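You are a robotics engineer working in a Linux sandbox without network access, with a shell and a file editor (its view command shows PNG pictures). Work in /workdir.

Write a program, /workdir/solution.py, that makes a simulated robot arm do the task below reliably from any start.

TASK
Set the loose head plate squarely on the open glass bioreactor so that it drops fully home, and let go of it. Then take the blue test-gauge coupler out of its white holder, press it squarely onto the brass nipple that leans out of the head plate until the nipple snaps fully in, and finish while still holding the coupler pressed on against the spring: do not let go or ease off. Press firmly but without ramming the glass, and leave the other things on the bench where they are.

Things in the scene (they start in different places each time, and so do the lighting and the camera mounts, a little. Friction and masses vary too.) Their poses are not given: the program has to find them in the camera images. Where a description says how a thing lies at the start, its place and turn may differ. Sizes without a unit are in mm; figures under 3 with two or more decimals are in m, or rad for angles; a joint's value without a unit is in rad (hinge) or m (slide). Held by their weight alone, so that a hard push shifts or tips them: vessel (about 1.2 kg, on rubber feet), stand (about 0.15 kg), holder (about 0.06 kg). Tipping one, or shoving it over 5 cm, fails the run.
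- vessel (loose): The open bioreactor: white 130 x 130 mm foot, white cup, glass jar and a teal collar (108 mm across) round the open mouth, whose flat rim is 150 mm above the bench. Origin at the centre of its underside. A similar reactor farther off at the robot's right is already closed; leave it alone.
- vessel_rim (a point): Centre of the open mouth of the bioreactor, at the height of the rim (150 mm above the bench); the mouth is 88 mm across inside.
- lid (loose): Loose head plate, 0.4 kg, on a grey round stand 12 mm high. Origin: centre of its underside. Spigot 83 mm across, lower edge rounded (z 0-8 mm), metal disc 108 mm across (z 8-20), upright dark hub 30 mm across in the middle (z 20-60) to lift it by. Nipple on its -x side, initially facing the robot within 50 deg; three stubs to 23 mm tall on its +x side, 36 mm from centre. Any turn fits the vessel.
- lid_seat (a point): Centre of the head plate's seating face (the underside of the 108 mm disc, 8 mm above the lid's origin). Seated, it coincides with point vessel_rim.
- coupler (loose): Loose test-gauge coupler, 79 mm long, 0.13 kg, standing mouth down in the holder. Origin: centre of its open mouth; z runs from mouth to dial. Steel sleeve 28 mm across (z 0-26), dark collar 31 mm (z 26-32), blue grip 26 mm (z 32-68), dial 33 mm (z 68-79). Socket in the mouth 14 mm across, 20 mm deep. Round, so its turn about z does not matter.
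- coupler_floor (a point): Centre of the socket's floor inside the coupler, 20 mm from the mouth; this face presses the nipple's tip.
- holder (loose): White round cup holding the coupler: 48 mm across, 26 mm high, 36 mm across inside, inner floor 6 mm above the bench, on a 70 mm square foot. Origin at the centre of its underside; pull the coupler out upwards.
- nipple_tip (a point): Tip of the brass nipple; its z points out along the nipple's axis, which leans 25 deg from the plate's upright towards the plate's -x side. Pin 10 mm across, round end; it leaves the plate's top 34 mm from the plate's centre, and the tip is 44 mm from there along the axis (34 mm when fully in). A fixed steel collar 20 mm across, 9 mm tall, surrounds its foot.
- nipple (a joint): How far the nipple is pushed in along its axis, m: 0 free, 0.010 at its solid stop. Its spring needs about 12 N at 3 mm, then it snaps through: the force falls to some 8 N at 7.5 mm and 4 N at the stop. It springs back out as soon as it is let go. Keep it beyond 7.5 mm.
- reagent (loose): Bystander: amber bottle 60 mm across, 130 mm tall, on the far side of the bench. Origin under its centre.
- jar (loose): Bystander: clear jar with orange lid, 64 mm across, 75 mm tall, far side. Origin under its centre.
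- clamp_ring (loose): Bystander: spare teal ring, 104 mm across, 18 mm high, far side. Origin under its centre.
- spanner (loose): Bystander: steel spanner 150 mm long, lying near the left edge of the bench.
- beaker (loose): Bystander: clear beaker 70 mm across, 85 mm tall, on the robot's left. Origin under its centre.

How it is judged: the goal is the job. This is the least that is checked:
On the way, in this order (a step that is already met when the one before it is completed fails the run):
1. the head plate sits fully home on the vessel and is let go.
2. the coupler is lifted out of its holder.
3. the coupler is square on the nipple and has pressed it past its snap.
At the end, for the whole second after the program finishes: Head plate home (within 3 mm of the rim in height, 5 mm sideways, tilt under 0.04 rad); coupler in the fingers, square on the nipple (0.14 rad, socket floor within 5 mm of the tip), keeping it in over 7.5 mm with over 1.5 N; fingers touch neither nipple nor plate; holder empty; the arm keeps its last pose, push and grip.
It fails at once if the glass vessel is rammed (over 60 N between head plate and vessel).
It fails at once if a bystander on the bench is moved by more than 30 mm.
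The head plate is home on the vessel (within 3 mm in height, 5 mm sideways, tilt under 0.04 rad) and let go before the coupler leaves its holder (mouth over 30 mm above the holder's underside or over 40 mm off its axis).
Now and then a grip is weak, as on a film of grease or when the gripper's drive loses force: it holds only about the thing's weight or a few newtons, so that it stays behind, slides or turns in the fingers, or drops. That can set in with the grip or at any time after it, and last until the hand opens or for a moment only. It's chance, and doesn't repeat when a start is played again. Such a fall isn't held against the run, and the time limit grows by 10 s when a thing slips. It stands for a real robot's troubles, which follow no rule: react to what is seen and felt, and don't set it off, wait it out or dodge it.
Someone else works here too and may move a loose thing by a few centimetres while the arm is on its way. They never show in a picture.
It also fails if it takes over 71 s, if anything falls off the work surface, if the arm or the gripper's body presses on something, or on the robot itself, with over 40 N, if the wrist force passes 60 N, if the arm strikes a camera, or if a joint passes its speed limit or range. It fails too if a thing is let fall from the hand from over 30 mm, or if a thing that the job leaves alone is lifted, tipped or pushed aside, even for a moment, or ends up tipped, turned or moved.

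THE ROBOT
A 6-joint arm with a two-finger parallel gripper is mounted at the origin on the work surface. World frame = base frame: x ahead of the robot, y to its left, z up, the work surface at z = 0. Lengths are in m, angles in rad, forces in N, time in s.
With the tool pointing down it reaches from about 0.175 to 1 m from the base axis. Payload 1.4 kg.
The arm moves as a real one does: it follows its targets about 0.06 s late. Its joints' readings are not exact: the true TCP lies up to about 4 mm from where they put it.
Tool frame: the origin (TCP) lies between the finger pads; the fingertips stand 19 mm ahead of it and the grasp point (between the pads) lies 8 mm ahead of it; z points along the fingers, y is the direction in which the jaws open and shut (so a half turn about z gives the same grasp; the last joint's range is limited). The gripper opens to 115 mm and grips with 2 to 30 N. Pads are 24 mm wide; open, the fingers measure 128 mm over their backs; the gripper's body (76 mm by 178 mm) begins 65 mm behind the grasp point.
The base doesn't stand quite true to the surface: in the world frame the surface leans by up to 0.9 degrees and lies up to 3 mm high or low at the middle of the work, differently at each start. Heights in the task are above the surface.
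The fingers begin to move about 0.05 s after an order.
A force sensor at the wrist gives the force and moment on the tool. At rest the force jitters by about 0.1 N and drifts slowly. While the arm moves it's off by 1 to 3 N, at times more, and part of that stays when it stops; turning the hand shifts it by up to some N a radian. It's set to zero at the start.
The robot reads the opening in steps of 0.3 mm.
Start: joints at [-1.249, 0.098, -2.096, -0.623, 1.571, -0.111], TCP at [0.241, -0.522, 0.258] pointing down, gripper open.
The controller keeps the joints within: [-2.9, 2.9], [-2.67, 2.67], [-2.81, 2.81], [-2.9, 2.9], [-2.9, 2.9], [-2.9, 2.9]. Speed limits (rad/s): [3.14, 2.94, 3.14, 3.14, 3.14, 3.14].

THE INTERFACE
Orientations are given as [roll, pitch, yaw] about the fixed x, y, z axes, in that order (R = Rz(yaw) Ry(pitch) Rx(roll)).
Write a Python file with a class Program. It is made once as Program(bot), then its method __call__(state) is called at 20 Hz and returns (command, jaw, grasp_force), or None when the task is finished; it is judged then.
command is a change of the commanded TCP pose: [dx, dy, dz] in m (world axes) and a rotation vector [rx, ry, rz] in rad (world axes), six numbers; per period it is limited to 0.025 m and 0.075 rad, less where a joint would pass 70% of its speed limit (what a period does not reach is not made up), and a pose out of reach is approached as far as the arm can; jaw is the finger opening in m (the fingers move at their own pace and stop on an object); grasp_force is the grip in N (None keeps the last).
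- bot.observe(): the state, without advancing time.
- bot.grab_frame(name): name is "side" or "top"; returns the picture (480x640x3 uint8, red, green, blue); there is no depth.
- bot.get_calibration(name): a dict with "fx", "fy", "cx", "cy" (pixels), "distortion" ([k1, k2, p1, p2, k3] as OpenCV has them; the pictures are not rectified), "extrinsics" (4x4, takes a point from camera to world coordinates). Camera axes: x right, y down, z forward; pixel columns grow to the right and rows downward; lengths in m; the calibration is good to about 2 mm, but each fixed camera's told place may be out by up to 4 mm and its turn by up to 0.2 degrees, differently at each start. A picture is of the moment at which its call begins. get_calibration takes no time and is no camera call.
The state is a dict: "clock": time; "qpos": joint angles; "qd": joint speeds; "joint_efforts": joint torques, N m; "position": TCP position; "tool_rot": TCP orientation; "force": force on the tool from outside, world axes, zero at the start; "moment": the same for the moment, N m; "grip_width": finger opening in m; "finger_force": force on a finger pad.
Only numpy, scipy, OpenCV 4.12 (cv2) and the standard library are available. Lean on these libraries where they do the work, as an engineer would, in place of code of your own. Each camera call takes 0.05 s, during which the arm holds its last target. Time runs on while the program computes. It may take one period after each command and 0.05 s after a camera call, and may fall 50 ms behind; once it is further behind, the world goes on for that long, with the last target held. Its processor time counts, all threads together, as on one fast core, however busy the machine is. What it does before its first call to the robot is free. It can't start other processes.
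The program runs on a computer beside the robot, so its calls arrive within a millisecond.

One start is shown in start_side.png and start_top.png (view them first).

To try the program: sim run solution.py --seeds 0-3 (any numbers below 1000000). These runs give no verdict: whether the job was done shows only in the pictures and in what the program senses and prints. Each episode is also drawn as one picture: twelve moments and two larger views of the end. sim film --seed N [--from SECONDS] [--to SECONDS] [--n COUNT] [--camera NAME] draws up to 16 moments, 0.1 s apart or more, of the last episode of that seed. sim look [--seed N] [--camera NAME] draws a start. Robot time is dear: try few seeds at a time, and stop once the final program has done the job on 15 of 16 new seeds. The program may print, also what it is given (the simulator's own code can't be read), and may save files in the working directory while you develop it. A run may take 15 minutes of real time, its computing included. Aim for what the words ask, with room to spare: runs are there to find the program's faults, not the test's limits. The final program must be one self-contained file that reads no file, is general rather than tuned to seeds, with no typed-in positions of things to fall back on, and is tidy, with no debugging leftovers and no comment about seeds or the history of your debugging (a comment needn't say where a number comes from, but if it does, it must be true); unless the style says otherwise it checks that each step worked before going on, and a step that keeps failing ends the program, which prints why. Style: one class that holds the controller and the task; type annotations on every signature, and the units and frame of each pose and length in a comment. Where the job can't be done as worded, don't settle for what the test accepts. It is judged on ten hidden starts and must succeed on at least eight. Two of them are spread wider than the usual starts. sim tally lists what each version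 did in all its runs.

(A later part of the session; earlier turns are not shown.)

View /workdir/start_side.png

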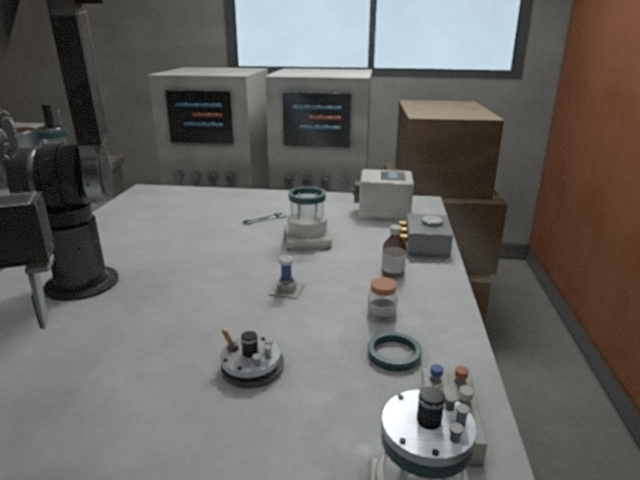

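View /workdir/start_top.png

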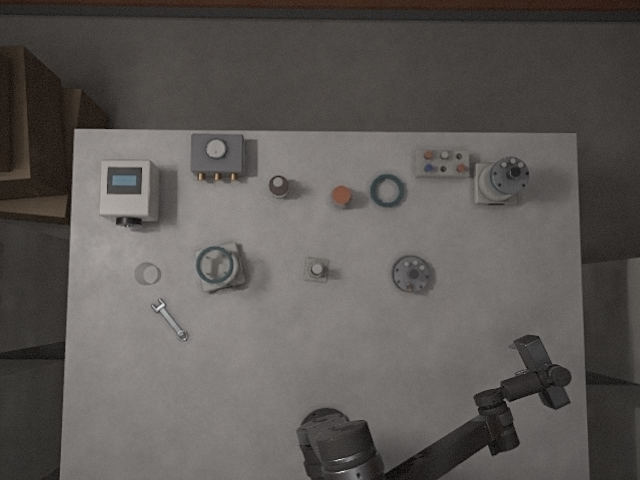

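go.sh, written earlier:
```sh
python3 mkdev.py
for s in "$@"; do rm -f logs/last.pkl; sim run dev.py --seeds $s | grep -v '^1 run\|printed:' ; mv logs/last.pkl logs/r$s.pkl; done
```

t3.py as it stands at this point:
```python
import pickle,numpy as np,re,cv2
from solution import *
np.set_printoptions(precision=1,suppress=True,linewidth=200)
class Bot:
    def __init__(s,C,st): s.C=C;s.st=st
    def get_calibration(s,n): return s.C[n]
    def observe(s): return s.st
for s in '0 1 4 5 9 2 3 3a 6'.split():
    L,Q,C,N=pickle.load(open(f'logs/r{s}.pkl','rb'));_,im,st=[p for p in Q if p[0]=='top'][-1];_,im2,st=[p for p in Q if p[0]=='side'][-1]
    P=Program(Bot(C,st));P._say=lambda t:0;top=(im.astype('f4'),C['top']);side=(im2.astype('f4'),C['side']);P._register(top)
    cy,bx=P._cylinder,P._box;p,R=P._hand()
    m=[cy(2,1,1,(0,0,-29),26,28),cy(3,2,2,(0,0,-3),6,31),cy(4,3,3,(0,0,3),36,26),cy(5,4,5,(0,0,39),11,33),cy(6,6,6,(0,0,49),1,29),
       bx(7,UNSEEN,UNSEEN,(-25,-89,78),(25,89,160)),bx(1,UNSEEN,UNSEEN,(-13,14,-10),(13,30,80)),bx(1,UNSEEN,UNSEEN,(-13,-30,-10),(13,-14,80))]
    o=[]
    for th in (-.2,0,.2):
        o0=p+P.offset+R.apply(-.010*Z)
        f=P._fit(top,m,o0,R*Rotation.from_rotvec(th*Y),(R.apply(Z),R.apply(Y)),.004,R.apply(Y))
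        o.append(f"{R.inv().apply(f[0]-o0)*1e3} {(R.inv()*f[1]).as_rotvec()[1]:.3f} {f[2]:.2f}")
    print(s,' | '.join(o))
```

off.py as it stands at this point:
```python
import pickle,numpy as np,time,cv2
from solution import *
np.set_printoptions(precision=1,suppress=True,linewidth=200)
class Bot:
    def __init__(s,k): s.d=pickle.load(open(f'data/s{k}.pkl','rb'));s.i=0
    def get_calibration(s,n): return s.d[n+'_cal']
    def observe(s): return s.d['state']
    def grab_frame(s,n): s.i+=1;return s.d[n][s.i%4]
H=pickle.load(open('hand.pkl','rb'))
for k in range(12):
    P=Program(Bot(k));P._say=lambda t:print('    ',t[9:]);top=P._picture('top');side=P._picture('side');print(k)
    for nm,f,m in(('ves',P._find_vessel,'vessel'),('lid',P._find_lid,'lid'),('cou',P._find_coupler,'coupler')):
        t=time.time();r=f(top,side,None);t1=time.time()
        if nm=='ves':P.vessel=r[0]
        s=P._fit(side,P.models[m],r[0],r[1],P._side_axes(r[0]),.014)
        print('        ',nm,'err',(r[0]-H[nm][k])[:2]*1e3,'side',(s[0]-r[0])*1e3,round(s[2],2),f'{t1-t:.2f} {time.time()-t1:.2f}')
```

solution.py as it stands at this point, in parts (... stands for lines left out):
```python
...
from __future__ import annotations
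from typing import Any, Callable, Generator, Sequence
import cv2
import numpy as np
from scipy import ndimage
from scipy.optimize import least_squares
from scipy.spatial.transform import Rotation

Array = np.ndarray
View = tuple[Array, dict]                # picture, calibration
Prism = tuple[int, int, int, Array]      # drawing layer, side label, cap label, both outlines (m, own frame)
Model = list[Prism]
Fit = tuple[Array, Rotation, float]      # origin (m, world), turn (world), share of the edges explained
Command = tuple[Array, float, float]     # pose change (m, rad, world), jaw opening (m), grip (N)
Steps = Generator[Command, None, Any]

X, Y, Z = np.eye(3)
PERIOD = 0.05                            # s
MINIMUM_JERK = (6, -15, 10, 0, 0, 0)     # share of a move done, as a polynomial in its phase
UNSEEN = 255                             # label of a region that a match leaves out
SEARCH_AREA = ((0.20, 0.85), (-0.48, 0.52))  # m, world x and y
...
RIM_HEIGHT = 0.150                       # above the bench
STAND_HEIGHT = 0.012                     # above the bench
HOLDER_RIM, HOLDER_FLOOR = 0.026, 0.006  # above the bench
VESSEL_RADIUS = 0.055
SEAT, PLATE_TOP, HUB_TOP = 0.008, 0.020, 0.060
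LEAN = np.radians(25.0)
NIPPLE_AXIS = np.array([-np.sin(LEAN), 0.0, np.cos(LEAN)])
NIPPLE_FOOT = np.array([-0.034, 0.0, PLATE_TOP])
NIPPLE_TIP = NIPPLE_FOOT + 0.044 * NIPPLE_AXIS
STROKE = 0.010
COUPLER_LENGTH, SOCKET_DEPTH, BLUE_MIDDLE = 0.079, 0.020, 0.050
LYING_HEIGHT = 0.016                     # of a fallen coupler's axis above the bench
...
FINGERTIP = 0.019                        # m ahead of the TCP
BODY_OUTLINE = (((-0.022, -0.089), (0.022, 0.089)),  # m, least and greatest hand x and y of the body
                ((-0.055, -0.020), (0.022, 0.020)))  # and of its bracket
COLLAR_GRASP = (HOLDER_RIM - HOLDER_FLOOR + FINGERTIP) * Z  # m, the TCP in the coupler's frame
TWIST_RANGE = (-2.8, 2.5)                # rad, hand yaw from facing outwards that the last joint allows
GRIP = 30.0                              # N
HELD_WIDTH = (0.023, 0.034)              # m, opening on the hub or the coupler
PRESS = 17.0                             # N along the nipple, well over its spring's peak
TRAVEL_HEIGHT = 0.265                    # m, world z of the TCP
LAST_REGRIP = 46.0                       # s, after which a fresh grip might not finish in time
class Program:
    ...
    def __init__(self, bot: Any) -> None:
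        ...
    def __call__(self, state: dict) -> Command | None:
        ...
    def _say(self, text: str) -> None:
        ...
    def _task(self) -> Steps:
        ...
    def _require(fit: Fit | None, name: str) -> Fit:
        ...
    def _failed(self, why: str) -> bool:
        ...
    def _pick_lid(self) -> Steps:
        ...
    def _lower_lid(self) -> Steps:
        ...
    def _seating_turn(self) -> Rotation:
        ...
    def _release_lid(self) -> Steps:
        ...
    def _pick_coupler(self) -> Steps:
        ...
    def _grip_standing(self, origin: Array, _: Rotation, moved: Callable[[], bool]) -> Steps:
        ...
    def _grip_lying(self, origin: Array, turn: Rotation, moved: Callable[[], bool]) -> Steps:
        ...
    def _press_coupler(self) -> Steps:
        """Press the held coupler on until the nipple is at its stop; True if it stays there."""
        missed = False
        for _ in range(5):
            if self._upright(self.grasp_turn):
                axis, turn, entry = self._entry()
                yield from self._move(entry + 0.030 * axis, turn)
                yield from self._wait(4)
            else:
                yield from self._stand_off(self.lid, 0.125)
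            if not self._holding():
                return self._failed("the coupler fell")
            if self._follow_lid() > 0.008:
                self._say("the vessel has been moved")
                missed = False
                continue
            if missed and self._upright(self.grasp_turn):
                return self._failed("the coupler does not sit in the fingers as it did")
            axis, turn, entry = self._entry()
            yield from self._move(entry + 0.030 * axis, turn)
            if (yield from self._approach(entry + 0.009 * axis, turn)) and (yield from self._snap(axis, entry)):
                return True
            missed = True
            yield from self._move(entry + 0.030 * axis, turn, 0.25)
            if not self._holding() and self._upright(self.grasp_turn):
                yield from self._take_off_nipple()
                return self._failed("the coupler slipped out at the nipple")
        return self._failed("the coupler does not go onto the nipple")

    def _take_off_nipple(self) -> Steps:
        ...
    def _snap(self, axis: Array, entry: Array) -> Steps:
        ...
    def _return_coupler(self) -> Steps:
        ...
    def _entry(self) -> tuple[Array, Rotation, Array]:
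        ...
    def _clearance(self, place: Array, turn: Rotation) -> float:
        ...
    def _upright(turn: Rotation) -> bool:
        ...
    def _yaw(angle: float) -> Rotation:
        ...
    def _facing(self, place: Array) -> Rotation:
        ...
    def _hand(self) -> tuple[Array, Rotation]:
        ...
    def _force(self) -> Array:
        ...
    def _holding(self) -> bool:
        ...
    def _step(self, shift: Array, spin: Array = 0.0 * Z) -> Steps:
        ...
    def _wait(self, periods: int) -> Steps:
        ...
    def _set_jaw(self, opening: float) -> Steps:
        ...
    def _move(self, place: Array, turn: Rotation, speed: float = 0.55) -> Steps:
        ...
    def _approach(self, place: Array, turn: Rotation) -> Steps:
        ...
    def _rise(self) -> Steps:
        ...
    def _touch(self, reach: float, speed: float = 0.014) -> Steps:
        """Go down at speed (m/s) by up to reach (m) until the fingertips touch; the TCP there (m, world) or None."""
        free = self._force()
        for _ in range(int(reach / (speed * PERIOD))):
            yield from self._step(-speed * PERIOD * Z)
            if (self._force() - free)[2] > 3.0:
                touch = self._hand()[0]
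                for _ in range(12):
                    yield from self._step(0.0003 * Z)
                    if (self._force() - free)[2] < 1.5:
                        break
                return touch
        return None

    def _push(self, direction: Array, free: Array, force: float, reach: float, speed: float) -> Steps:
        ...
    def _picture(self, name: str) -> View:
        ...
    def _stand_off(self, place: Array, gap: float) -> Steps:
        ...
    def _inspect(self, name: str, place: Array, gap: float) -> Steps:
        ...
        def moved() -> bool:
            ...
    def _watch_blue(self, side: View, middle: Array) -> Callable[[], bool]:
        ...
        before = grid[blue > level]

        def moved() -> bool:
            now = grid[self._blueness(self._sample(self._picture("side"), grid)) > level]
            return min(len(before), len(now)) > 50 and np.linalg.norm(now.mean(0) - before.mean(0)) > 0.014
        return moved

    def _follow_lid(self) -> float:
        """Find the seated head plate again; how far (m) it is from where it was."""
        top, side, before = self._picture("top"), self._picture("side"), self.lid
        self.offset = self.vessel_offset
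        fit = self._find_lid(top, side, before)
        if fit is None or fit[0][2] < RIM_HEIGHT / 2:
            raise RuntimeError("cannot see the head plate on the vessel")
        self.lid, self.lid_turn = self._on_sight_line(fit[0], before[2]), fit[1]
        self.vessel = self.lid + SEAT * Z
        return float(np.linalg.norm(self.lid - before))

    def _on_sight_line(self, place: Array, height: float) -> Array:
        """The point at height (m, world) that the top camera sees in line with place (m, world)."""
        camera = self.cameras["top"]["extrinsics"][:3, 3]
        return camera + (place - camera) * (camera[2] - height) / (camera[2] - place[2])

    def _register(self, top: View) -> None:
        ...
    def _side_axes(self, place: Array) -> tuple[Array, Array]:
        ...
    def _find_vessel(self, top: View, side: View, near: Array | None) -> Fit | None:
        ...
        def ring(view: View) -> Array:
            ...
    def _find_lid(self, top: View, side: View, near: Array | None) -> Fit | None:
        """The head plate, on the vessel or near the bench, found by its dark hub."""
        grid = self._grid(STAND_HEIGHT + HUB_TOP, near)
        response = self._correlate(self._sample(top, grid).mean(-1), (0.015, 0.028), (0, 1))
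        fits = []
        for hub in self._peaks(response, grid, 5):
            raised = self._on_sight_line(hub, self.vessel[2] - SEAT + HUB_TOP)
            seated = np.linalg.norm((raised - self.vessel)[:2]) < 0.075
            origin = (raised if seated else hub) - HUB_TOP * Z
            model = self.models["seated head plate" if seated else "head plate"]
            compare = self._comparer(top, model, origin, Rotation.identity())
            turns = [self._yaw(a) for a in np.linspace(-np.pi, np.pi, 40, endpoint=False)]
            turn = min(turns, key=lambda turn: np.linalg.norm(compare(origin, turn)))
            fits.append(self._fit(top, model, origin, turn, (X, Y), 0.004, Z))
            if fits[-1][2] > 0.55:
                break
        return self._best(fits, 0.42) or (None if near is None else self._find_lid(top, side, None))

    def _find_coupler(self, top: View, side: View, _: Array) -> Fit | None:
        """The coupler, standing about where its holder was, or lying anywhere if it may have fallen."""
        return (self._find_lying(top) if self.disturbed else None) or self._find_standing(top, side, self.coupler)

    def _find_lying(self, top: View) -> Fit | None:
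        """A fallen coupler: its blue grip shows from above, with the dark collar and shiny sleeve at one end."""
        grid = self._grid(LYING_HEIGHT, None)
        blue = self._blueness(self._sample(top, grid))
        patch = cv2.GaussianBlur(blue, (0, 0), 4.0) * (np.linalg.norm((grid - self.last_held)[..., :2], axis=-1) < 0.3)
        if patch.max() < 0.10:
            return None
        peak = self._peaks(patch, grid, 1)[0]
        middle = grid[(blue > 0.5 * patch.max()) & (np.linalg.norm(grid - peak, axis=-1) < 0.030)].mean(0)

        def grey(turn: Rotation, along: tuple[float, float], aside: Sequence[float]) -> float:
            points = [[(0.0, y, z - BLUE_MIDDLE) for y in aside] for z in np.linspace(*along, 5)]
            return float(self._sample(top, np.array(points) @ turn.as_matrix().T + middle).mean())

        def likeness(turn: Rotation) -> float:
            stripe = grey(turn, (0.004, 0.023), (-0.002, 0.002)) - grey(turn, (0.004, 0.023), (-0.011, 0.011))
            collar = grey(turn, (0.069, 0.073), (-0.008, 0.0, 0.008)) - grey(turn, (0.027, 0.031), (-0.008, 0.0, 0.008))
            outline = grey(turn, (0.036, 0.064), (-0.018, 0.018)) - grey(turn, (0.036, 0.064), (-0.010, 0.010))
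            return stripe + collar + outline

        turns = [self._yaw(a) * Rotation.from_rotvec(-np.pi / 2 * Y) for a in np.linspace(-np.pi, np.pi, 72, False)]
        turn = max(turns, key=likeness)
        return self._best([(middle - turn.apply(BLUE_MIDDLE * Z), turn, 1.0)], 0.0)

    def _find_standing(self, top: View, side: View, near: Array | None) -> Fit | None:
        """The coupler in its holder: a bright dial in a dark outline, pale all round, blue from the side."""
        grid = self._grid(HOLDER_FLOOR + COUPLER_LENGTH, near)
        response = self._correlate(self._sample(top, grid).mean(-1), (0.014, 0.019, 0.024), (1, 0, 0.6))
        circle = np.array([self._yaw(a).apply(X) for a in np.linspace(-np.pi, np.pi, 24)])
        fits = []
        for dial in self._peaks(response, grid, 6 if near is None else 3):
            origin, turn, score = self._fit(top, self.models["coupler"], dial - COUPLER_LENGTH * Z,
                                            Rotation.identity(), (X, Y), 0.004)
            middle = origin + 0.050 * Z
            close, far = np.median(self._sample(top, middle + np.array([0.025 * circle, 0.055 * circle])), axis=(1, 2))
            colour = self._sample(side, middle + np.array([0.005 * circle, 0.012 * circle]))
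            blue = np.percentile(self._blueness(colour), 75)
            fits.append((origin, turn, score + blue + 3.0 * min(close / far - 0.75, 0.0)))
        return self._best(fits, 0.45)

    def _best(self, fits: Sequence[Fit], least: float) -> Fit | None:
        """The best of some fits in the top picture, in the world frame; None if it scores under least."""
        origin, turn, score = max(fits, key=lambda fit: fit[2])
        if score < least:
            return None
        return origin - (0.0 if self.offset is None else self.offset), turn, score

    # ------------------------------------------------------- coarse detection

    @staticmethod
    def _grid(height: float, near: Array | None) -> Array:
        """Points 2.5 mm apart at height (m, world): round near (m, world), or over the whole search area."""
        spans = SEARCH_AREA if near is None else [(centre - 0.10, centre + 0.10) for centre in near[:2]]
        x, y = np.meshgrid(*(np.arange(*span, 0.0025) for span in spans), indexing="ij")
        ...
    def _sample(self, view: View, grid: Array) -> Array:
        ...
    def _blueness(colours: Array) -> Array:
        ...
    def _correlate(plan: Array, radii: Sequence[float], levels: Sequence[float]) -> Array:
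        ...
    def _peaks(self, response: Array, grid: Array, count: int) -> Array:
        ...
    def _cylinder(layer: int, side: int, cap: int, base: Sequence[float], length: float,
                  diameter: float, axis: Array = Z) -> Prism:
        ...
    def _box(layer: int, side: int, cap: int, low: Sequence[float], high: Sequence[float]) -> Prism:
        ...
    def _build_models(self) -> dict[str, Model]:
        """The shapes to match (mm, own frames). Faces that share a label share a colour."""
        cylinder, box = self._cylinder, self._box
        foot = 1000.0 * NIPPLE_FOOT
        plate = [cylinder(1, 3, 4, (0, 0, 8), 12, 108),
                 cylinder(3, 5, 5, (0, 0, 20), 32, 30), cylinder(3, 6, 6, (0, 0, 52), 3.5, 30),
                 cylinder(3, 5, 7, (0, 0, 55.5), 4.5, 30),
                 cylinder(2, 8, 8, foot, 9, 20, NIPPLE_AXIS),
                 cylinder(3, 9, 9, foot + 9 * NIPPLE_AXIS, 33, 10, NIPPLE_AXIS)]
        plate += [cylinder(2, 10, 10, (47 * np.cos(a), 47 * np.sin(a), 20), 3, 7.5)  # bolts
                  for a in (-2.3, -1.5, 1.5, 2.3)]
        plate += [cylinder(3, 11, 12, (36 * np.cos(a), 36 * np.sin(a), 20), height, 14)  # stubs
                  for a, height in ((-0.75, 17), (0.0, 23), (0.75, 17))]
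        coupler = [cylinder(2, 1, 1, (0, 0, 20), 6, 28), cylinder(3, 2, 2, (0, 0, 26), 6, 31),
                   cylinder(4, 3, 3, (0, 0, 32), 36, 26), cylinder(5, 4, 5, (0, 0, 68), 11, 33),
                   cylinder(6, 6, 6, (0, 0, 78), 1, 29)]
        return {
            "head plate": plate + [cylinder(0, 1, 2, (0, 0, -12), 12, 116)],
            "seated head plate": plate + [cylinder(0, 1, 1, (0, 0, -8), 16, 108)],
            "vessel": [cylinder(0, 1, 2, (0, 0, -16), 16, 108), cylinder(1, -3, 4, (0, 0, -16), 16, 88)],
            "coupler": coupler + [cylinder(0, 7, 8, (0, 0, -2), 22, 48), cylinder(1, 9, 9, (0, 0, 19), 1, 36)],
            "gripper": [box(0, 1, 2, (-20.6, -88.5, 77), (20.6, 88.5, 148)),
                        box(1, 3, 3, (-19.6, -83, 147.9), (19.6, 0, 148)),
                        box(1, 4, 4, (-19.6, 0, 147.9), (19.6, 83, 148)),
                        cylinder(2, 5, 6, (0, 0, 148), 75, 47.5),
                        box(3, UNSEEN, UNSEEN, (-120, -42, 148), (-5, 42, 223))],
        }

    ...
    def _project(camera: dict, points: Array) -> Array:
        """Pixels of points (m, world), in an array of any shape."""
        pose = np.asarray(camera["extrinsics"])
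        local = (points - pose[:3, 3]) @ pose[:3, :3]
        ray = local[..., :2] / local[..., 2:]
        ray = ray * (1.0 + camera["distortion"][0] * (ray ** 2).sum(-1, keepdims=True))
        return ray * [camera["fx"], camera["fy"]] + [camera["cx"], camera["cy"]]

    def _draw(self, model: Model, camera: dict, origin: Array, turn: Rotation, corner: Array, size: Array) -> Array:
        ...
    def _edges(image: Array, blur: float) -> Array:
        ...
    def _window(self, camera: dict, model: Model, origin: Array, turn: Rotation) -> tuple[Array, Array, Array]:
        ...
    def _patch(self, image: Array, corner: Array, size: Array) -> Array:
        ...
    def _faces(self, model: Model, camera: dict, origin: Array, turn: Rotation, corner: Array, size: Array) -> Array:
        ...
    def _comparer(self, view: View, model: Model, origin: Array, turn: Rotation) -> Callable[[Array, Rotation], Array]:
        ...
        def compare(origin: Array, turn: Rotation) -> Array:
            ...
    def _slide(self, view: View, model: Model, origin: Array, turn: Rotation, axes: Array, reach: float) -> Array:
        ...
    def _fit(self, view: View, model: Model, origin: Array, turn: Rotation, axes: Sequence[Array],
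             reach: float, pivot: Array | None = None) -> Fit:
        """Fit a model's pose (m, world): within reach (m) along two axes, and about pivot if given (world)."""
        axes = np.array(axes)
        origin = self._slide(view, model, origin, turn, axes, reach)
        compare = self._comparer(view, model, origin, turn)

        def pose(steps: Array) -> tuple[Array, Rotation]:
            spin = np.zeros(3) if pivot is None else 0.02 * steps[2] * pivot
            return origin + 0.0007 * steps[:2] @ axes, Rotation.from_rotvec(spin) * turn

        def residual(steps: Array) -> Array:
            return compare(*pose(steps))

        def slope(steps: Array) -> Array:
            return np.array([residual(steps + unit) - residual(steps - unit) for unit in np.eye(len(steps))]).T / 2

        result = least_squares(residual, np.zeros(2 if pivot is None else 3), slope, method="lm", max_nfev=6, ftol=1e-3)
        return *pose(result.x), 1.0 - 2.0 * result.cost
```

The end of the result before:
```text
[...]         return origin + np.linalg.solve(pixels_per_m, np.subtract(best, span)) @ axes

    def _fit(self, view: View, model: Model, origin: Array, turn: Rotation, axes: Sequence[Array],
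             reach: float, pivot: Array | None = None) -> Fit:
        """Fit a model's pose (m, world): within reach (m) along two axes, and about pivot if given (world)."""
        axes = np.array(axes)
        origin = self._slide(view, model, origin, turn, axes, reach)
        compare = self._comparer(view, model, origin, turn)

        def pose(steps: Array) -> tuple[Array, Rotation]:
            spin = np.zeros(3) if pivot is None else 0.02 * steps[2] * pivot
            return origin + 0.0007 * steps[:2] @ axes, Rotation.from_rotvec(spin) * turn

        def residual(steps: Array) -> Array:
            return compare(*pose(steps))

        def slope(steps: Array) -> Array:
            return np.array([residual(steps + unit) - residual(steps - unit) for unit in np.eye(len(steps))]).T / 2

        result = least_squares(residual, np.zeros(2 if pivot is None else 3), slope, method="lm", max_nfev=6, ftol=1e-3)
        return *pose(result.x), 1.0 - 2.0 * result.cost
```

```bash
cd /workdir; python3 - <<'E'
s=open('solution.py').read()
def cut(a,b,new):
    global s
    i=s.index(a);j=s.index(b,i);s=s[:i]+new+s[j:]
def rep(a,b):
    global s
    assert a in s,a
    s=s.replace(a,b)
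cut("        ray = local[..., :2]","    def _draw",'''        matrix = np.array([[camera["fx"], 0.0, camera["cx"]], [0.0, camera["fy"], camera["cy"]], Z])
        pixels, _ = cv2.projectPoints(local.reshape(-1, 3), np.zeros(3), np.zeros(3), matrix, camera["distortion"])
        return pixels.reshape(*points.shape[:-1], 2)

''')
rep("cylinder(6, 6, 6, (0, 0, 78), 1, 29)]","cylinder(6, 6, 6, (0, 0, 78), 1, 29)]\n        holder = [cylinder(0, 7, 8, (0, 0, -2), 22, 48), cylinder(1, 9, 9, (0, 0, 19), 1, 36)]")
rep('coupler + [cylinder(0, 7, 8, (0, 0, -2), 22, 48), cylinder(1, 9, 9, (0, 0, 19), 1, 36)],','coupler + holder,')
rep("middle = origin + 0.050 * Z","middle = origin + BLUE_MIDDLE * Z")
rep("        return self._best([(middle - turn.apply(BLUE_MIDDLE * Z), turn, 1.0)], 0.0)\n","        return self._in_world(middle - turn.apply(BLUE_MIDDLE * Z)), turn, float(patch.max())\n")
cut("        if score < least:","    # ------------------------------------------------------- coarse",'''        return (self._in_world(origin), turn, score) if score >= least else None

    def _in_world(self, seen: Array) -> Array:
        """The world position (m) of a point (m) as the top camera's own calibration places it."""
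        return seen if self.offset is None else seen - self.offset

''')
rep("# origin (m, world), turn (world), share of the edges explained","# origin (m, world), turn (world), how well it matches")
rep('''        """Fit a model's pose (m, world): within reach (m) along two axes, and about pivot if given (world)."""''','''        """Fit a model's pose (m, world): within reach (m) along two axes, and about pivot if given (world).

        The score is the share of the picture's edges there that the model explains.
        """''')
rep('''            points = [[(0.0, y''','''            """Mean brightness over a range of z and at some values of y (m, coupler frame)."""
            points = [[(0.0, y''')
rep('''            collar = grey(turn, (0.069, 0.073), (-0.008, 0.0, 0.008)) - grey(turn, (0.027, 0.031), (-0.008, 0.0, 0.008))
''','''            across = (-0.008, 0.0, 0.008)
            collar = grey(turn, (0.069, 0.073), across) - grey(turn, (0.027, 0.031), across)
''')
rep('''        missed = False
        for _ in range(5):
            if self._upright(self.grasp_turn):
''','''        missed = False
        for _ in range(5):
            # Wait where the top camera sees the plate past the hand, to learn whether it is still there.
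            if self._upright(self.grasp_turn):
''')
rep("        for _ in range(12):\n                    yield from self._step(0.0003 * Z)","        for _ in range(12):  # back off until the fingertips are free\n                    yield from self._step(0.0003 * Z)")
open('solution.py','w').write(s)
E
OMP_NUM_THREADS=1 python3 off.py | awk '/err/{print}' | awk '{print $1,$3,$4,$5}' | paste - - - ; python3 -m pyflakes solution.py 2>&1 | head -3; awk 'length>120' solution.py; sed -n 283,480p solution.py; sim run solution.py --seeds 100-103
```

```text
ves [-1.3 -0.4] side		
                yield from self._take_off_nipple()
                return self._failed("the coupler slipped out at the nipple")
        return self._failed("the coupler does not go onto the nipple")

    def _take_off_nipple(self) -> Steps:
        """Fetch a coupler that may have stayed behind on the nipple."""
        axis, turn, entry = self._entry()
        yield from self._set_jaw(0.050)
        if (yield from self._approach(entry - (SOCKET_DEPTH - 0.002) * axis, turn)):
            yield from self._set_jaw(0.0)
        if not self._holding():
            yield from self._set_jaw(0.050)
        yield from self._move(entry + 0.030 * axis, turn, 0.25)

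    def _snap(self, axis: Array, entry: Array) -> Steps:
        """Slide the socket over the nipple and push through its stroke; axis and entry (m) as from _entry."""
        free = self._force()
        yield from self._push(-axis, free, 5.0, SOCKET_DEPTH + 0.006, 0.018)
        if (entry - self._hand()[0]) @ axis < 0.5 * SOCKET_DEPTH:
            return self._failed("the nipple did not enter the socket")
        # A coupler that has turned in the fingers forces the hand aside as it slides on.
        aside = np.linalg.norm(np.cross(self.target - entry, axis))
        if aside > 0.0015 and self._upright(self.grasp_turn) and self.state["clock"] < LAST_REGRIP:
            return self._failed("the coupler went on askew")
        stroke = yield from self._push(-axis, free, PRESS, 3.0 * STROKE, 0.012)
        if stroke < 0.7 * STROKE or not self._holding():
            return self._failed("the nipple did not snap to its stop")
        self._say(f"gave {1000 * aside:.1f} mm sideways, went {1000 * stroke:.1f} mm under load, "
                  f"stopped {1000 * (entry - self._hand()[0]) @ axis:.1f} mm past the tip "
                  f"at {(self._force() - free) @ axis:.1f} N")
        return True

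    def _return_coupler(self) -> Steps:
        """Stand the coupler back in its holder, feeling for the opening in case it hangs askew."""
        place, turn = self.coupler + COLLAR_GRASP, self.holder_turn
        yield from self._rise()
        yield from self._move(np.append(place[:2], TRAVEL_HEIGHT), turn)
        for aside in (0.0, 0.006, -0.006, 0.012, -0.012, 0.0):
            yield from self._move(place + 0.036 * Z + turn.apply(aside * X), turn, 0.35)
            yield from self._wait(2)
            yield from self._push(-Z, self._force(), 5.0, 0.042, 0.030)
            if (self._hand()[0] - place)[2] < 0.012 or not self._holding():
                break
            yield from self._move(self.target + 0.008 * Z, turn)
        yield from self._set_jaw(0.060)

    def _entry(self) -> tuple[Array, Rotation, Array]:
        """Nipple axis, hand turn and TCP (m), world frame, with the held coupler's mouth at the nipple's tip."""
        square = self.lid_turn * Rotation.from_rotvec(-LEAN * Y)
        tip = self.lid + self.lid_turn.apply(NIPPLE_TIP)
        return square.apply(Z), square * self.grasp_turn, tip + square.apply(self.grasp)

    def _clearance(self, place: Array, turn: Rotation) -> float:
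        """Gap (m) between the vessel and the body of an upright hand at a pose (m, world)."""
        centre = turn.inv().apply(self.vessel - place)[:2]
        return float(min(np.linalg.norm(centre - np.clip(centre, *box)) for box in BODY_OUTLINE)) - VESSEL_RADIUS

    @staticmethod
    def _upright(turn: Rotation) -> bool:
        return bool(turn.apply(Z)[2] > 0.7)

    # ---------------------------------------------------------------- motion

    @staticmethod
    def _yaw(angle: float) -> Rotation:
        return Rotation.from_rotvec(angle * Z)

    def _facing(self, place: Array) -> Rotation:
        """Upright turn whose x points from the base to place (m, world)."""
        return self._yaw(np.arctan2(place[1], place[0]))

    def _hand(self) -> tuple[Array, Rotation]:
        """Measured pose of the hand (m, world)."""
        tool = Rotation.from_euler("xyz", self.state["tool_rot"])
        return np.array(self.state["position"]), tool * Rotation.from_rotvec(np.pi * X)

    def _force(self) -> Array:
        """Force on the tool (N, world)."""
        return np.array(self.state["force"])

    def _holding(self) -> bool:
        return HELD_WIDTH[0] < self.state["grip_width"] < HELD_WIDTH[1]

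    def _step(self, shift: Array, spin: Array = 0.0 * Z) -> Steps:
        """Change the commanded pose by shift (m) and spin (rad), world frame, for one period."""
        self.target = self.target + shift
        self.target_turn = Rotation.from_rotvec(spin) * self.target_turn
        yield np.concatenate([shift, spin]), self.jaw, GRIP

    def _wait(self, periods: int) -> Steps:
        for _ in range(periods):
            yield from self._step(np.zeros(3))

    def _set_jaw(self, opening: float) -> Steps:
        """Move the fingers to opening (m) or onto a thing, and wait until they stop."""
        self.jaw = opening
        yield from self._wait(2)
        for _ in range(25):
            before = self.state["grip_width"]
            yield from self._wait(1)
            if abs(self.state["grip_width"] - before) < 0.0008:
                return

    def _move(self, place: Array, turn: Rotation, speed: float = 0.55) -> Steps:
        """Minimum-jerk move to a hand pose (m, world) at up to speed (m/s); False if it bumps."""
        shift, spin = place - self.target, (turn * self.target_turn.inv()).as_rotvec()
        length, angle = np.linalg.norm(shift), np.linalg.norm(spin)
        share = np.polyval(MINIMUM_JERK, np.linspace(0.0, 1.0, 41))
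        path = self.target + np.outer(share, shift)
        base = np.arctan2(path[:, 1], path[:, 0])
        swing = 40.0 * np.abs(np.diff([base, base - share * spin[2]])).max()  # of the first and the last joint
        duration = max(1.875 * length / speed, 1.875 * angle / 1.3, swing / 1.9, PERIOD,
                       np.sqrt(5.8 * length / min(0.9, 2.5 * speed)), np.sqrt(5.8 * angle / 4.0))
        phase = np.linspace(0.0, 1.0, int(np.ceil(duration / PERIOD)) + 1)
        free = self._force()
        for share in np.diff(np.polyval(MINIMUM_JERK, phase)):
            yield from self._step(share * shift, share * spin)
            if (free - self._force()) @ shift > (5.0 + 17.0 * speed) * length + 1e-6:
                yield from self._step(self.state["position"] - self.target - 0.002 * shift / length)
                return False
        return True

    def _approach(self, place: Array, turn: Rotation) -> Steps:
        """Move gently to a hand pose (m, world) and take out what error is left; False if it bumps."""
        if not (yield from self._move(place, turn, 0.085)):
            return False
        yield from self._wait(4)
        self.target, self.target_turn = self._hand()
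        return (yield from self._move(place, turn))

    def _rise(self) -> Steps:
        """Go straight up to the height at which the hand and its load clear everything."""
        if self.target[2] < TRAVEL_HEIGHT - 0.005:
            yield from self._move(np.append(self.target[:2], TRAVEL_HEIGHT), self.target_turn, 0.35)

    def _touch(self, reach: float, speed: float = 0.014) -> Steps:
        """Go down at speed (m/s) by up to reach (m) until the fingertips touch; the TCP there (m, world) or None."""
        free = self._force()
        for _ in range(int(reach / (speed * PERIOD))):
            yield from self._step(-speed * PERIOD * Z)
            if (self._force() - free)[2] > 3.0:
                touch = self._hand()[0]
                for _ in range(12):  # back off until the fingertips are free
                    yield from self._step(0.0003 * Z)
                    if (self._force() - free)[2] < 1.5:
                        break
                return touch
        return None

    def _push(self, direction: Array, free: Array, force: float, reach: float, speed: float) -> Steps:
        """Advance along direction (world) at speed (m/s), giving way sideways, until force (N) stops the hand.

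        free is the sensor's reading without contact (N, world). Returns the way (m) made under
        load, or zero if the hand goes further than reach (m) or does not come to rest.
        """
        start, steady, depths, contact = self._hand()[0], 0, [], reach
        for _ in range(int((reach / speed + 3.0) / PERIOD)):
            felt = self._force() - free
            load = -felt @ direction
            sideways = felt + load * direction
            size = np.linalg.norm(sideways)
            give = sideways / (size + 1e-9) * np.clip(7e-5 * (size - 1.0), 0.0, 4e-4)
            advance = speed * PERIOD if load < 1.5 else np.clip(4e-5 * (force - load), -0.001, speed * PERIOD)
            depths.append((self._hand()[0] - start) @ direction)
            if load > 3.0:
                contact = min(contact, depths[-1])
            steady = steady + 1 if -1.5 < load - force < 5.0 else 0
            if steady >= 6 and abs(depths[-1] - depths[-6]) < 0.0003:
                return depths[-1] - contact
            if depths[-1] > reach:
                break
            yield from self._step(advance * direction + give)
        return 0.0

    # --------------------------------------------------------------- looking

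    def _picture(self, name: str) -> View:
        frames = [self.bot.grab_frame(name) for _ in range(2)]
        return np.mean(frames, axis=0, dtype=np.float32), self.cameras[name]

    def _stand_off(self, place: Array, gap: float) -> Steps:
        """Bring the hand to rest gap (m) short of place (m, world), as the top camera sees it."""
        outward = self._facing(place).apply(X)
        sight = self._on_sight_line(place, TRAVEL_HEIGHT + 0.08)
        stand = sight - min(gap, sight @ outward - 0.25) * outward
        yield from self._rise()
        yield from self._move(np.append(stand[:2], TRAVEL_HEIGHT), self._facing(stand))
        yield from self._wait(4)

    def _inspect(self, name: str, place: Array, gap: float) -> Steps:
        """Look, from gap (m) short of it, for a thing expected near place (m, world).

        Returns its origin (m, world), its turn (world) and a test of whether it has since been moved.
        """
        find = {"vessel": self._find_vessel, "head plate": self._find_lid, "coupler": self._find_coupler}[name]
        for _ in range(4):
            yield from self._stand_off(place, gap)
            side, top = self._picture("side"), self._picture("top")
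seed 100: ran (34.51 s, 1.26 s of it while the program computed)
  peaks (forces smoothed over 0.04 s; joint_speed as a share of its limit): {'wrist_N': 15.53, 'joint_speed': 0.41}
  printed:
     18.6 s  head plate is home
     33.2 s  gave 0.0 mm sideways, went 10.6 mm under load, stopped 31.6 mm past the tip at 15.8 N
     33.2 s  coupler is pressed on and held
seed 101: ran (33.55 s, 1.25 s of it while the program computed)
  peaks (forces smoothed over 0.04 s; joint_speed as a share of its limit): {'wrist_N': 16.91, 'joint_speed': 0.35}
  printed:
     17.4 s  head plate is home
     32.2 s  gave 0.3 mm sideways, went 10.8 mm under load, stopped 32.3 mm past the tip at 17.8 N
     32.2 s  coupler is pressed on and held
seed 102: ran (37.29 s, 1.29 s of it while the program computed)
  peaks (forces smoothed over 0.04 s; joint_speed as a share of its limit): {'wrist_N': 16.8, 'joint_speed': 0.4}; upsets: ['vessel was moved 26 mm at 10.8 s']
  printed:
     11.3 s  the head plate did not drop into the mouth
     21.6 s  head plate is home
     36.0 s  gave 0.0 mm sideways, went 10.5 mm under load, stopped 31.8 mm past the tip at 17.5 N
     36.0 s  coupler is pressed on and held
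seed 103: ran (37.72 s, 1.32 s of it while the program computed)
  peaks (forces smoothed over 0.04 s; joint_speed as a share of its limit): {'wrist_N': 15.71, 'joint_speed': 0.54}; upsets: ['vessel was moved 18 mm at 11.1 s']
  printed:
     11.7 s  the head plate did not drop into the mouth
     21.8 s  head plate is home
     36.4 s  gave 0.0 mm sideways, went 11.2 mm under load, stopped 32.7 mm past the tip at 16.4 N
     36.4 s  coupler is pressed on and held
seed 100 drawn, picture: /workdir/pics/film_41_100.png
seed 101 drawn, picture: /workdir/pics/film_41_101.png
seed 102 drawn, picture: /workdir/pics/film_41_102.png
seed 103 drawn, picture: /workdir/pics/film_41_103.png
4 run
Traceback (most recent call last):
  File "/workdir/off.py", line 15, in <module>
    s=P._fit(side,P.models[m],r[0],r[1],P._side_axes(r[0]),.014)
                  ~~~~~~~~^^^
KeyError: 'lid'
```

```bash
cd /workdir; sim run solution.py --seeds 104-109 | grep -v drawn
```

```text
seed 104: ran (35.73 s, 1.27 s of it while the program computed)
  peaks (forces smoothed over 0.04 s; joint_speed as a share of its limit): {'wrist_N': 15.33, 'joint_speed': 0.44}
  printed:
     19.4 s  head plate is home
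     34.4 s  gave 0.0 mm sideways, went 10.8 mm under load, stopped 31.9 mm past the tip at 16.2 N
     34.4 s  coupler is pressed on and held
seed 105: ran (43.59 s, 1.64 s of it while the program computed)
  peaks (forces smoothed over 0.04 s; joint_speed as a share of its limit): {'wrist_N': 15.4, 'joint_speed': 0.45}; upsets: ['vessel was moved 29 mm at 18.2 s']
  printed:
      8.3 s  the head plate slipped out
     18.3 s  the head plate did not drop into the mouth
     27.8 s  head plate is home
     42.3 s  gave 0.0 mm sideways, went 11.8 mm under load, stopped 32.3 mm past the tip at 15.8 N
     42.3 s  coupler is pressed on and held
seed 106: ran (33.97 s, 1.42 s of it while the program computed)
  peaks (forces smoothed over 0.04 s; joint_speed as a share of its limit): {'wrist_N': 14.85, 'joint_speed': 0.33}
  printed:
     17.6 s  head plate is home
     32.7 s  gave 0.2 mm sideways, went 10.2 mm under load, stopped 26.4 mm past the tip at 16.0 N
     32.7 s  coupler is pressed on and held
seed 107: ran (35.34 s, 2.09 s of it while the program computed)
  peaks (forces smoothed over 0.04 s; joint_speed as a share of its limit): {'wrist_N': 15.21, 'joint_speed': 0.44}
  printed:
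     18.3 s  head plate is home
     34.0 s  gave 0.0 mm sideways, went 11.4 mm under load, stopped 32.4 mm past the tip at 16.1 N
     34.0 s  coupler is pressed on and held
seed 108: ran (37.54 s, 1.44 s of it while the program computed)
  peaks (forces smoothed over 0.04 s; joint_speed as a share of its limit): {'wrist_N': 15.9, 'joint_speed': 0.42}; upsets: ['vessel was moved 27 mm at 10.6 s']
  printed:
     11.2 s  the head plate did not drop into the mouth
     21.9 s  head plate is home
     36.2 s  gave 0.0 mm sideways, went 10.7 mm under load, stopped 33.0 mm past the tip at 15.8 N
     36.2 s  coupler is pressed on and held
seed 109: ran (30.62 s, 1.97 s of it while the program computed)
  peaks (forces smoothed over 0.04 s; joint_speed as a share of its limit): {'wrist_N': 7.61, 'joint_speed': 0.41}
  printed:
     18.8 s  head plate is home
     28.2 s  giving up: cannot see the head plate on the vessel
6 run
```

```bash
cd /workdir; bash go.sh 109; cat > t6.py <<'E'
exec(open('t3.py').read().split("for s in")[0])
import sys
T=[]
for s in sys.argv[1:]:
  L,Q,C,N=pickle.load(open(f'logs/r{s}.pkl','rb'));tops=[p for p in Q if p[0]=='top']
  P=Program(Bot(C,tops[0][2]));v=lambda im,n='top':(im.astype('f4'),C[n]);side=v([p for p in Q if p[0]=='side'][0][1],'side')
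  P.vessel=P._find_vessel(v(tops[0][1]),side,None)[0];b=P._best
  def best(f,l): print([(np.round(x[0]*1e3),round(x[1].as_rotvec()[2],2),round(float(x[2]),2)) for x in f]);return b(f,l)
  P._best=best
  th=[n[0] for n in N if 'home' in n[1]][0]
  for _,im,st in ([t for t in tops if t[2]['clock']<=th][-1],tops[-1]):
    print(s,st['clock']);P._find_lid(v(im),side,P.vessel)
    uv=P._project(C['top'],P.vessel);T.append(cv2.resize(cv2.getRectSubPix(im,(80,80),tuple(uv)),(560,560),interpolation=2))
cv2.imwrite('z.png',(np.hstack(T[:4])[...,::-1]*1.4).clip(0,255).astype('u1'))
E
python3 t6.py 109 5 10 7 4 11 8
```

View /workdir/z.png

```text
seed 109: ran (32.3 s, 2.65 s of it while the program computed)
  peaks (forces smoothed over 0.04 s; joint_speed as a share of its limit): {'wrist_N': 7.22, 'joint_speed': 0.41}
     19.1 s  head plate is home
     28.6 s  giving up: cannot see the head plate on the vessel
seed 109 drawn, picture: /workdir/pics/film_48_109.png
109 18.9417
[(array([ 491., -333.,  142.]), np.float64(-0.57), 0.68)]
109 28.5667
[(array([ 491., -331.,  142.]), np.float64(-0.03), 0.32), (array([ 445., -265.,   12.]), np.float64(-0.66), 0.2), (array([ 404., -239.,   12.]), np.float64(2.81), 0.22), (array([ 430., -290.,   12.]), np.float64(-1.04), 0.12), (array([ 541., -285.,  142.]), np.float64(-0.35), 0.13)]
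[(array([ 821., -318.,   12.]), np.float64(1.41), 0.23), (array([ 820., -412.,   12.]), np.float64(-1.44), 0.36), (array([ 491., -331.,  142.]), np.float64(-0.04), 0.33), (array([292., 421.,  12.]), np.float64(-2.85), 0.29), (array([782., 278.,  12.]), np.float64(-1.29), 0.26)]
5 18.7417
[(array([ 408., -147.,  142.]), np.float64(0.78), 0.63)]
5 28.0167
[(array([ 408., -147.,  142.]), np.float64(0.79), 0.59)]
10 24.1083
[(array([ 479., -340.,  142.]), np.float64(-0.61), 0.77)]
10 57.1417
[(array([ 480., -340.,  142.]), np.float64(-0.62), 0.76)]
7 16.875
[(array([592., 278., 142.]), np.float64(0.44), 0.65)]
7 39.925
[(array([592., 278., 142.]), np.float64(0.44), 0.65)]
4 17.8583
[(array([ 524., -285.,  142.]), np.float64(-0.49), 0.64)]
4 51.6417
[(array([ 524., -285.,  142.]), np.float64(-0.49), 0.56)]
11 28.325
[(array([ 413., -278.,  142.]), np.float64(-0.59), 0.63)]
11 38.2667
[(array([ 413., -278.,  142.]), np.float64(-0.59), 0.59)]
8 21.725
[(array([567., 317., 142.]), np.float64(0.51), 0.65)]
8 49.5
[(array([567., 317., 142.]), np.float64(0.51), 0.62)]
```

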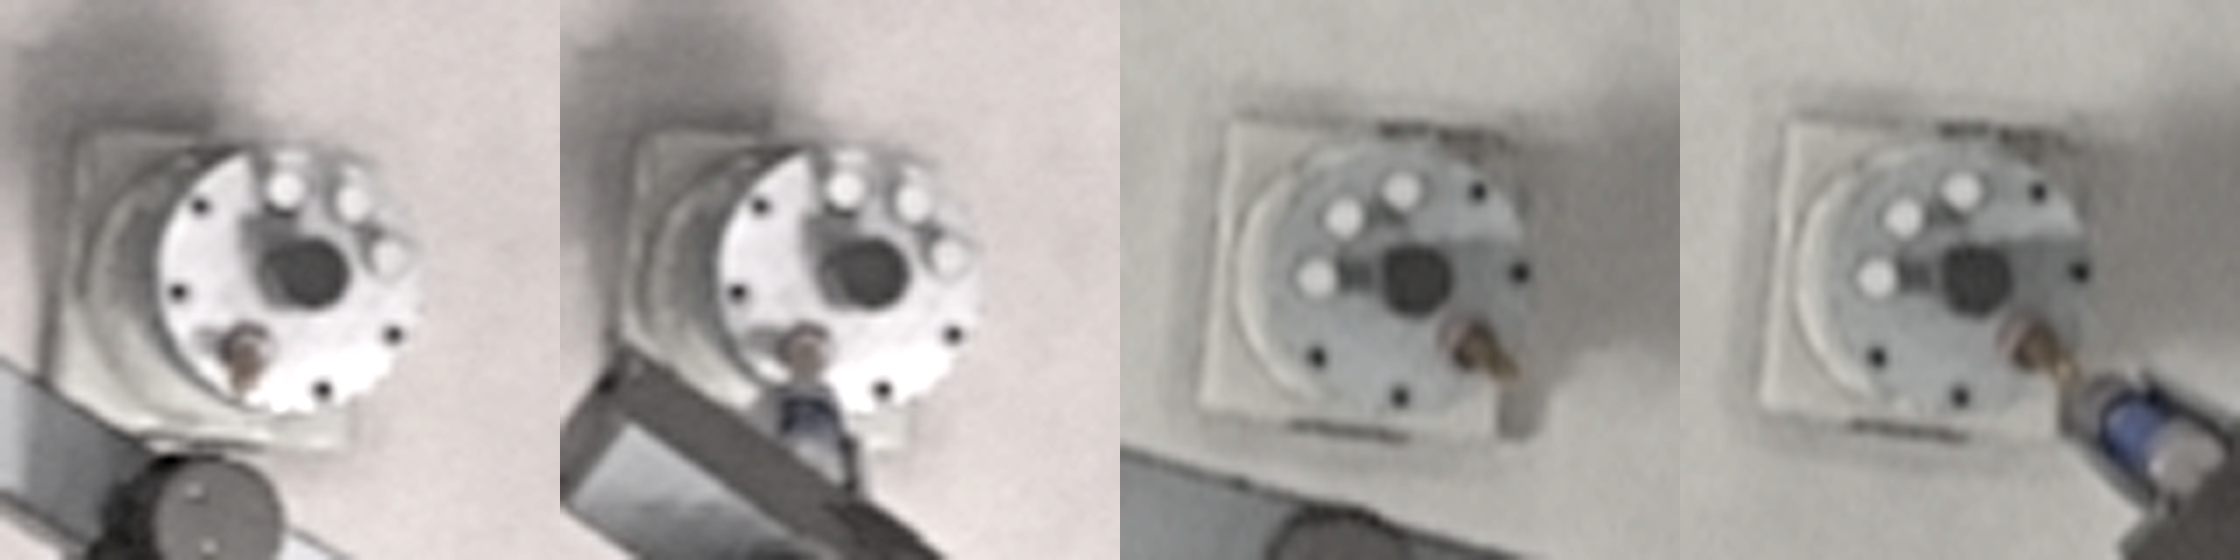

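```bash
cd /workdir; python3 - <<'E'
s=open('solution.py').read()
def cut(a,b,new):
    global s
    i=s.index(a);j=s.index(b,i);s=s[:i]+new+s[j:]
def rep(a,b):
    global s
    assert a in s,a
    s=s.replace(a,b)
cut("            compare = self._comparer(top, model, origin, Rotation.identity())","            if fits[-1][2] > 0.55:",'''            fits.append(self._fit_lid(top, model, origin))
''')
rep('''    def _find_coupler(''','''    def _fit_lid(self, top: View, model: Model, origin: Array) -> Fit:
        """Fit the plate near origin (m, world): centre it, then refine the likeliest of all its turns."""
        origin = self._fit(top, model, origin, Rotation.identity(), (X, Y), 0.006)[0]
        compare = self._comparer(top, model, origin, Rotation.identity())
        angles = np.linspace(-np.pi, np.pi, 60, endpoint=False)
        misfit = np.array([np.linalg.norm(compare(origin, self._yaw(angle))) for angle in angles])
        dips = misfit == ndimage.minimum_filter1d(misfit, 5, mode="wrap")
        likeliest = angles[dips][np.argsort(misfit[dips])[:2]]
        return max((self._fit(top, model, origin, self._yaw(angle), (X, Y), 0.004, Z) for angle in likeliest),
                   key=lambda fit: fit[2])

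    def _find_coupler(''')
rep("for hub in self._peaks(response, grid, 5):","for hub in self._peaks(response, grid, 5 if near is None else 3):")
rep("if fits[-1][2] > 0.55:","if fits[-1][2] > 0.52:")
cut("    def _follow_lid(","    def _on_sight_line",'''    def _follow_lid(self) -> Steps:
        """Find the seated head plate again, from further back if need be; how far (m) it has moved."""
        before, self.offset = self.lid, self.vessel_offset
        fit = self._find_lid(self._picture("top"), self._picture("side"), before)
        origin, self.lid_turn, _ = fit or (yield from self._inspect("head plate", before, 0.150))
        if origin[2] < RIM_HEIGHT / 2:
            raise RuntimeError("the head plate is no longer on the vessel")
        self.lid = self._on_sight_line(origin, before[2])
        self.vessel = self.lid + SEAT * Z
        return float(np.linalg.norm(self.lid - before))

''')
rep("if self._follow_lid() > 0.008:","if (yield from self._follow_lid()) > 0.008:")
open('solution.py','w').write(s)
E
sed -i "s/'lid'),('cou'/'head plate'),('cou'/" off.py; export OMP_NUM_THREADS=1; python3 t6.py 109 5 10 7 4 11 8 0 1 2 3 6 9; python3 off.py | grep -v '^[0-9]'
```

```text
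109 18.9417
[(array([ 491., -333.,  142.]), np.float64(-0.57), 0.68)]
109 28.5667
[(array([ 491., -333.,  142.]), np.float64(-0.57), 0.61)]
5 18.7417
[(array([ 408., -147.,  142.]), np.float64(0.78), 0.64)]
5 28.0167
[(array([ 408., -147.,  142.]), np.float64(0.78), 0.6)]
10 24.1083
[(array([ 479., -340.,  142.]), np.float64(-0.61), 0.78)]
10 57.1417
[(array([ 480., -340.,  142.]), np.float64(-0.62), 0.76)]
7 16.875
[(array([592., 278., 142.]), np.float64(0.44), 0.65)]
7 39.925
[(array([592., 278., 142.]), np.float64(0.44), 0.65)]
4 17.8583
[(array([ 524., -284.,  142.]), np.float64(-0.49), 0.65)]
4 51.6417
[(array([ 524., -285.,  142.]), np.float64(-0.5), 0.55)]
11 28.325
[(array([ 413., -278.,  142.]), np.float64(-0.59), 0.62)]
11 38.2667
[(array([ 413., -278.,  142.]), np.float64(-0.59), 0.59)]
8 21.725
[(array([567., 317., 142.]), np.float64(0.51), 0.66)]
8 49.5
[(array([567., 317., 142.]), np.float64(0.51), 0.62)]
0 16.7083
[(array([660., 152., 142.]), np.float64(0.23), 0.68)]
0 25.425
[(array([660., 152., 142.]), np.float64(0.23), 0.64)]
1 17.4333
[(array([ 466., -161.,  142.]), np.float64(-0.35), 0.65)]
1 26.3167
[(array([ 466., -161.,  142.]), np.float64(-0.35), 0.59)]
2 21.7417
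[(array([650., 184., 142.]), np.float64(0.29), 0.62)]
2 30.525
[(array([650., 184., 142.]), np.float64(0.29), 0.62)]
3 15.5
[(array([607., 134., 142.]), np.float64(0.21), 0.58)]
3 31.3083
[(array([607., 135., 142.]), np.float64(0.21), 0.57)]
6 16.2833
[(array([511., 289., 142.]), np.float64(0.5), 0.59)]
6 31.6583
[(array([511., 289., 142.]), np.float64(0.5), 0.53)]
9 22.4167
[(array([619., 230., 142.]), np.float64(0.36), 0.64)]
9 31.1667
[(array([619., 230., 142.]), np.float64(0.36), 0.6)]
         ves err [-1.3 -0.4] side [-3.7 -0.2  2.3] 0.79 0.36 0.08
         lid err [3.4 0.5] side [-3.2 -0.3 -1.9] 0.68 1.43 0.32
Traceback (most recent call last):
  File "/workdir/off.py", line 15, in <module>
    s=P._fit(side,P.models[m],r[0],r[1],P._side_axes(r[0]),.014)
                              ~^^^
TypeError: 'NoneType' object is not subscriptable
```

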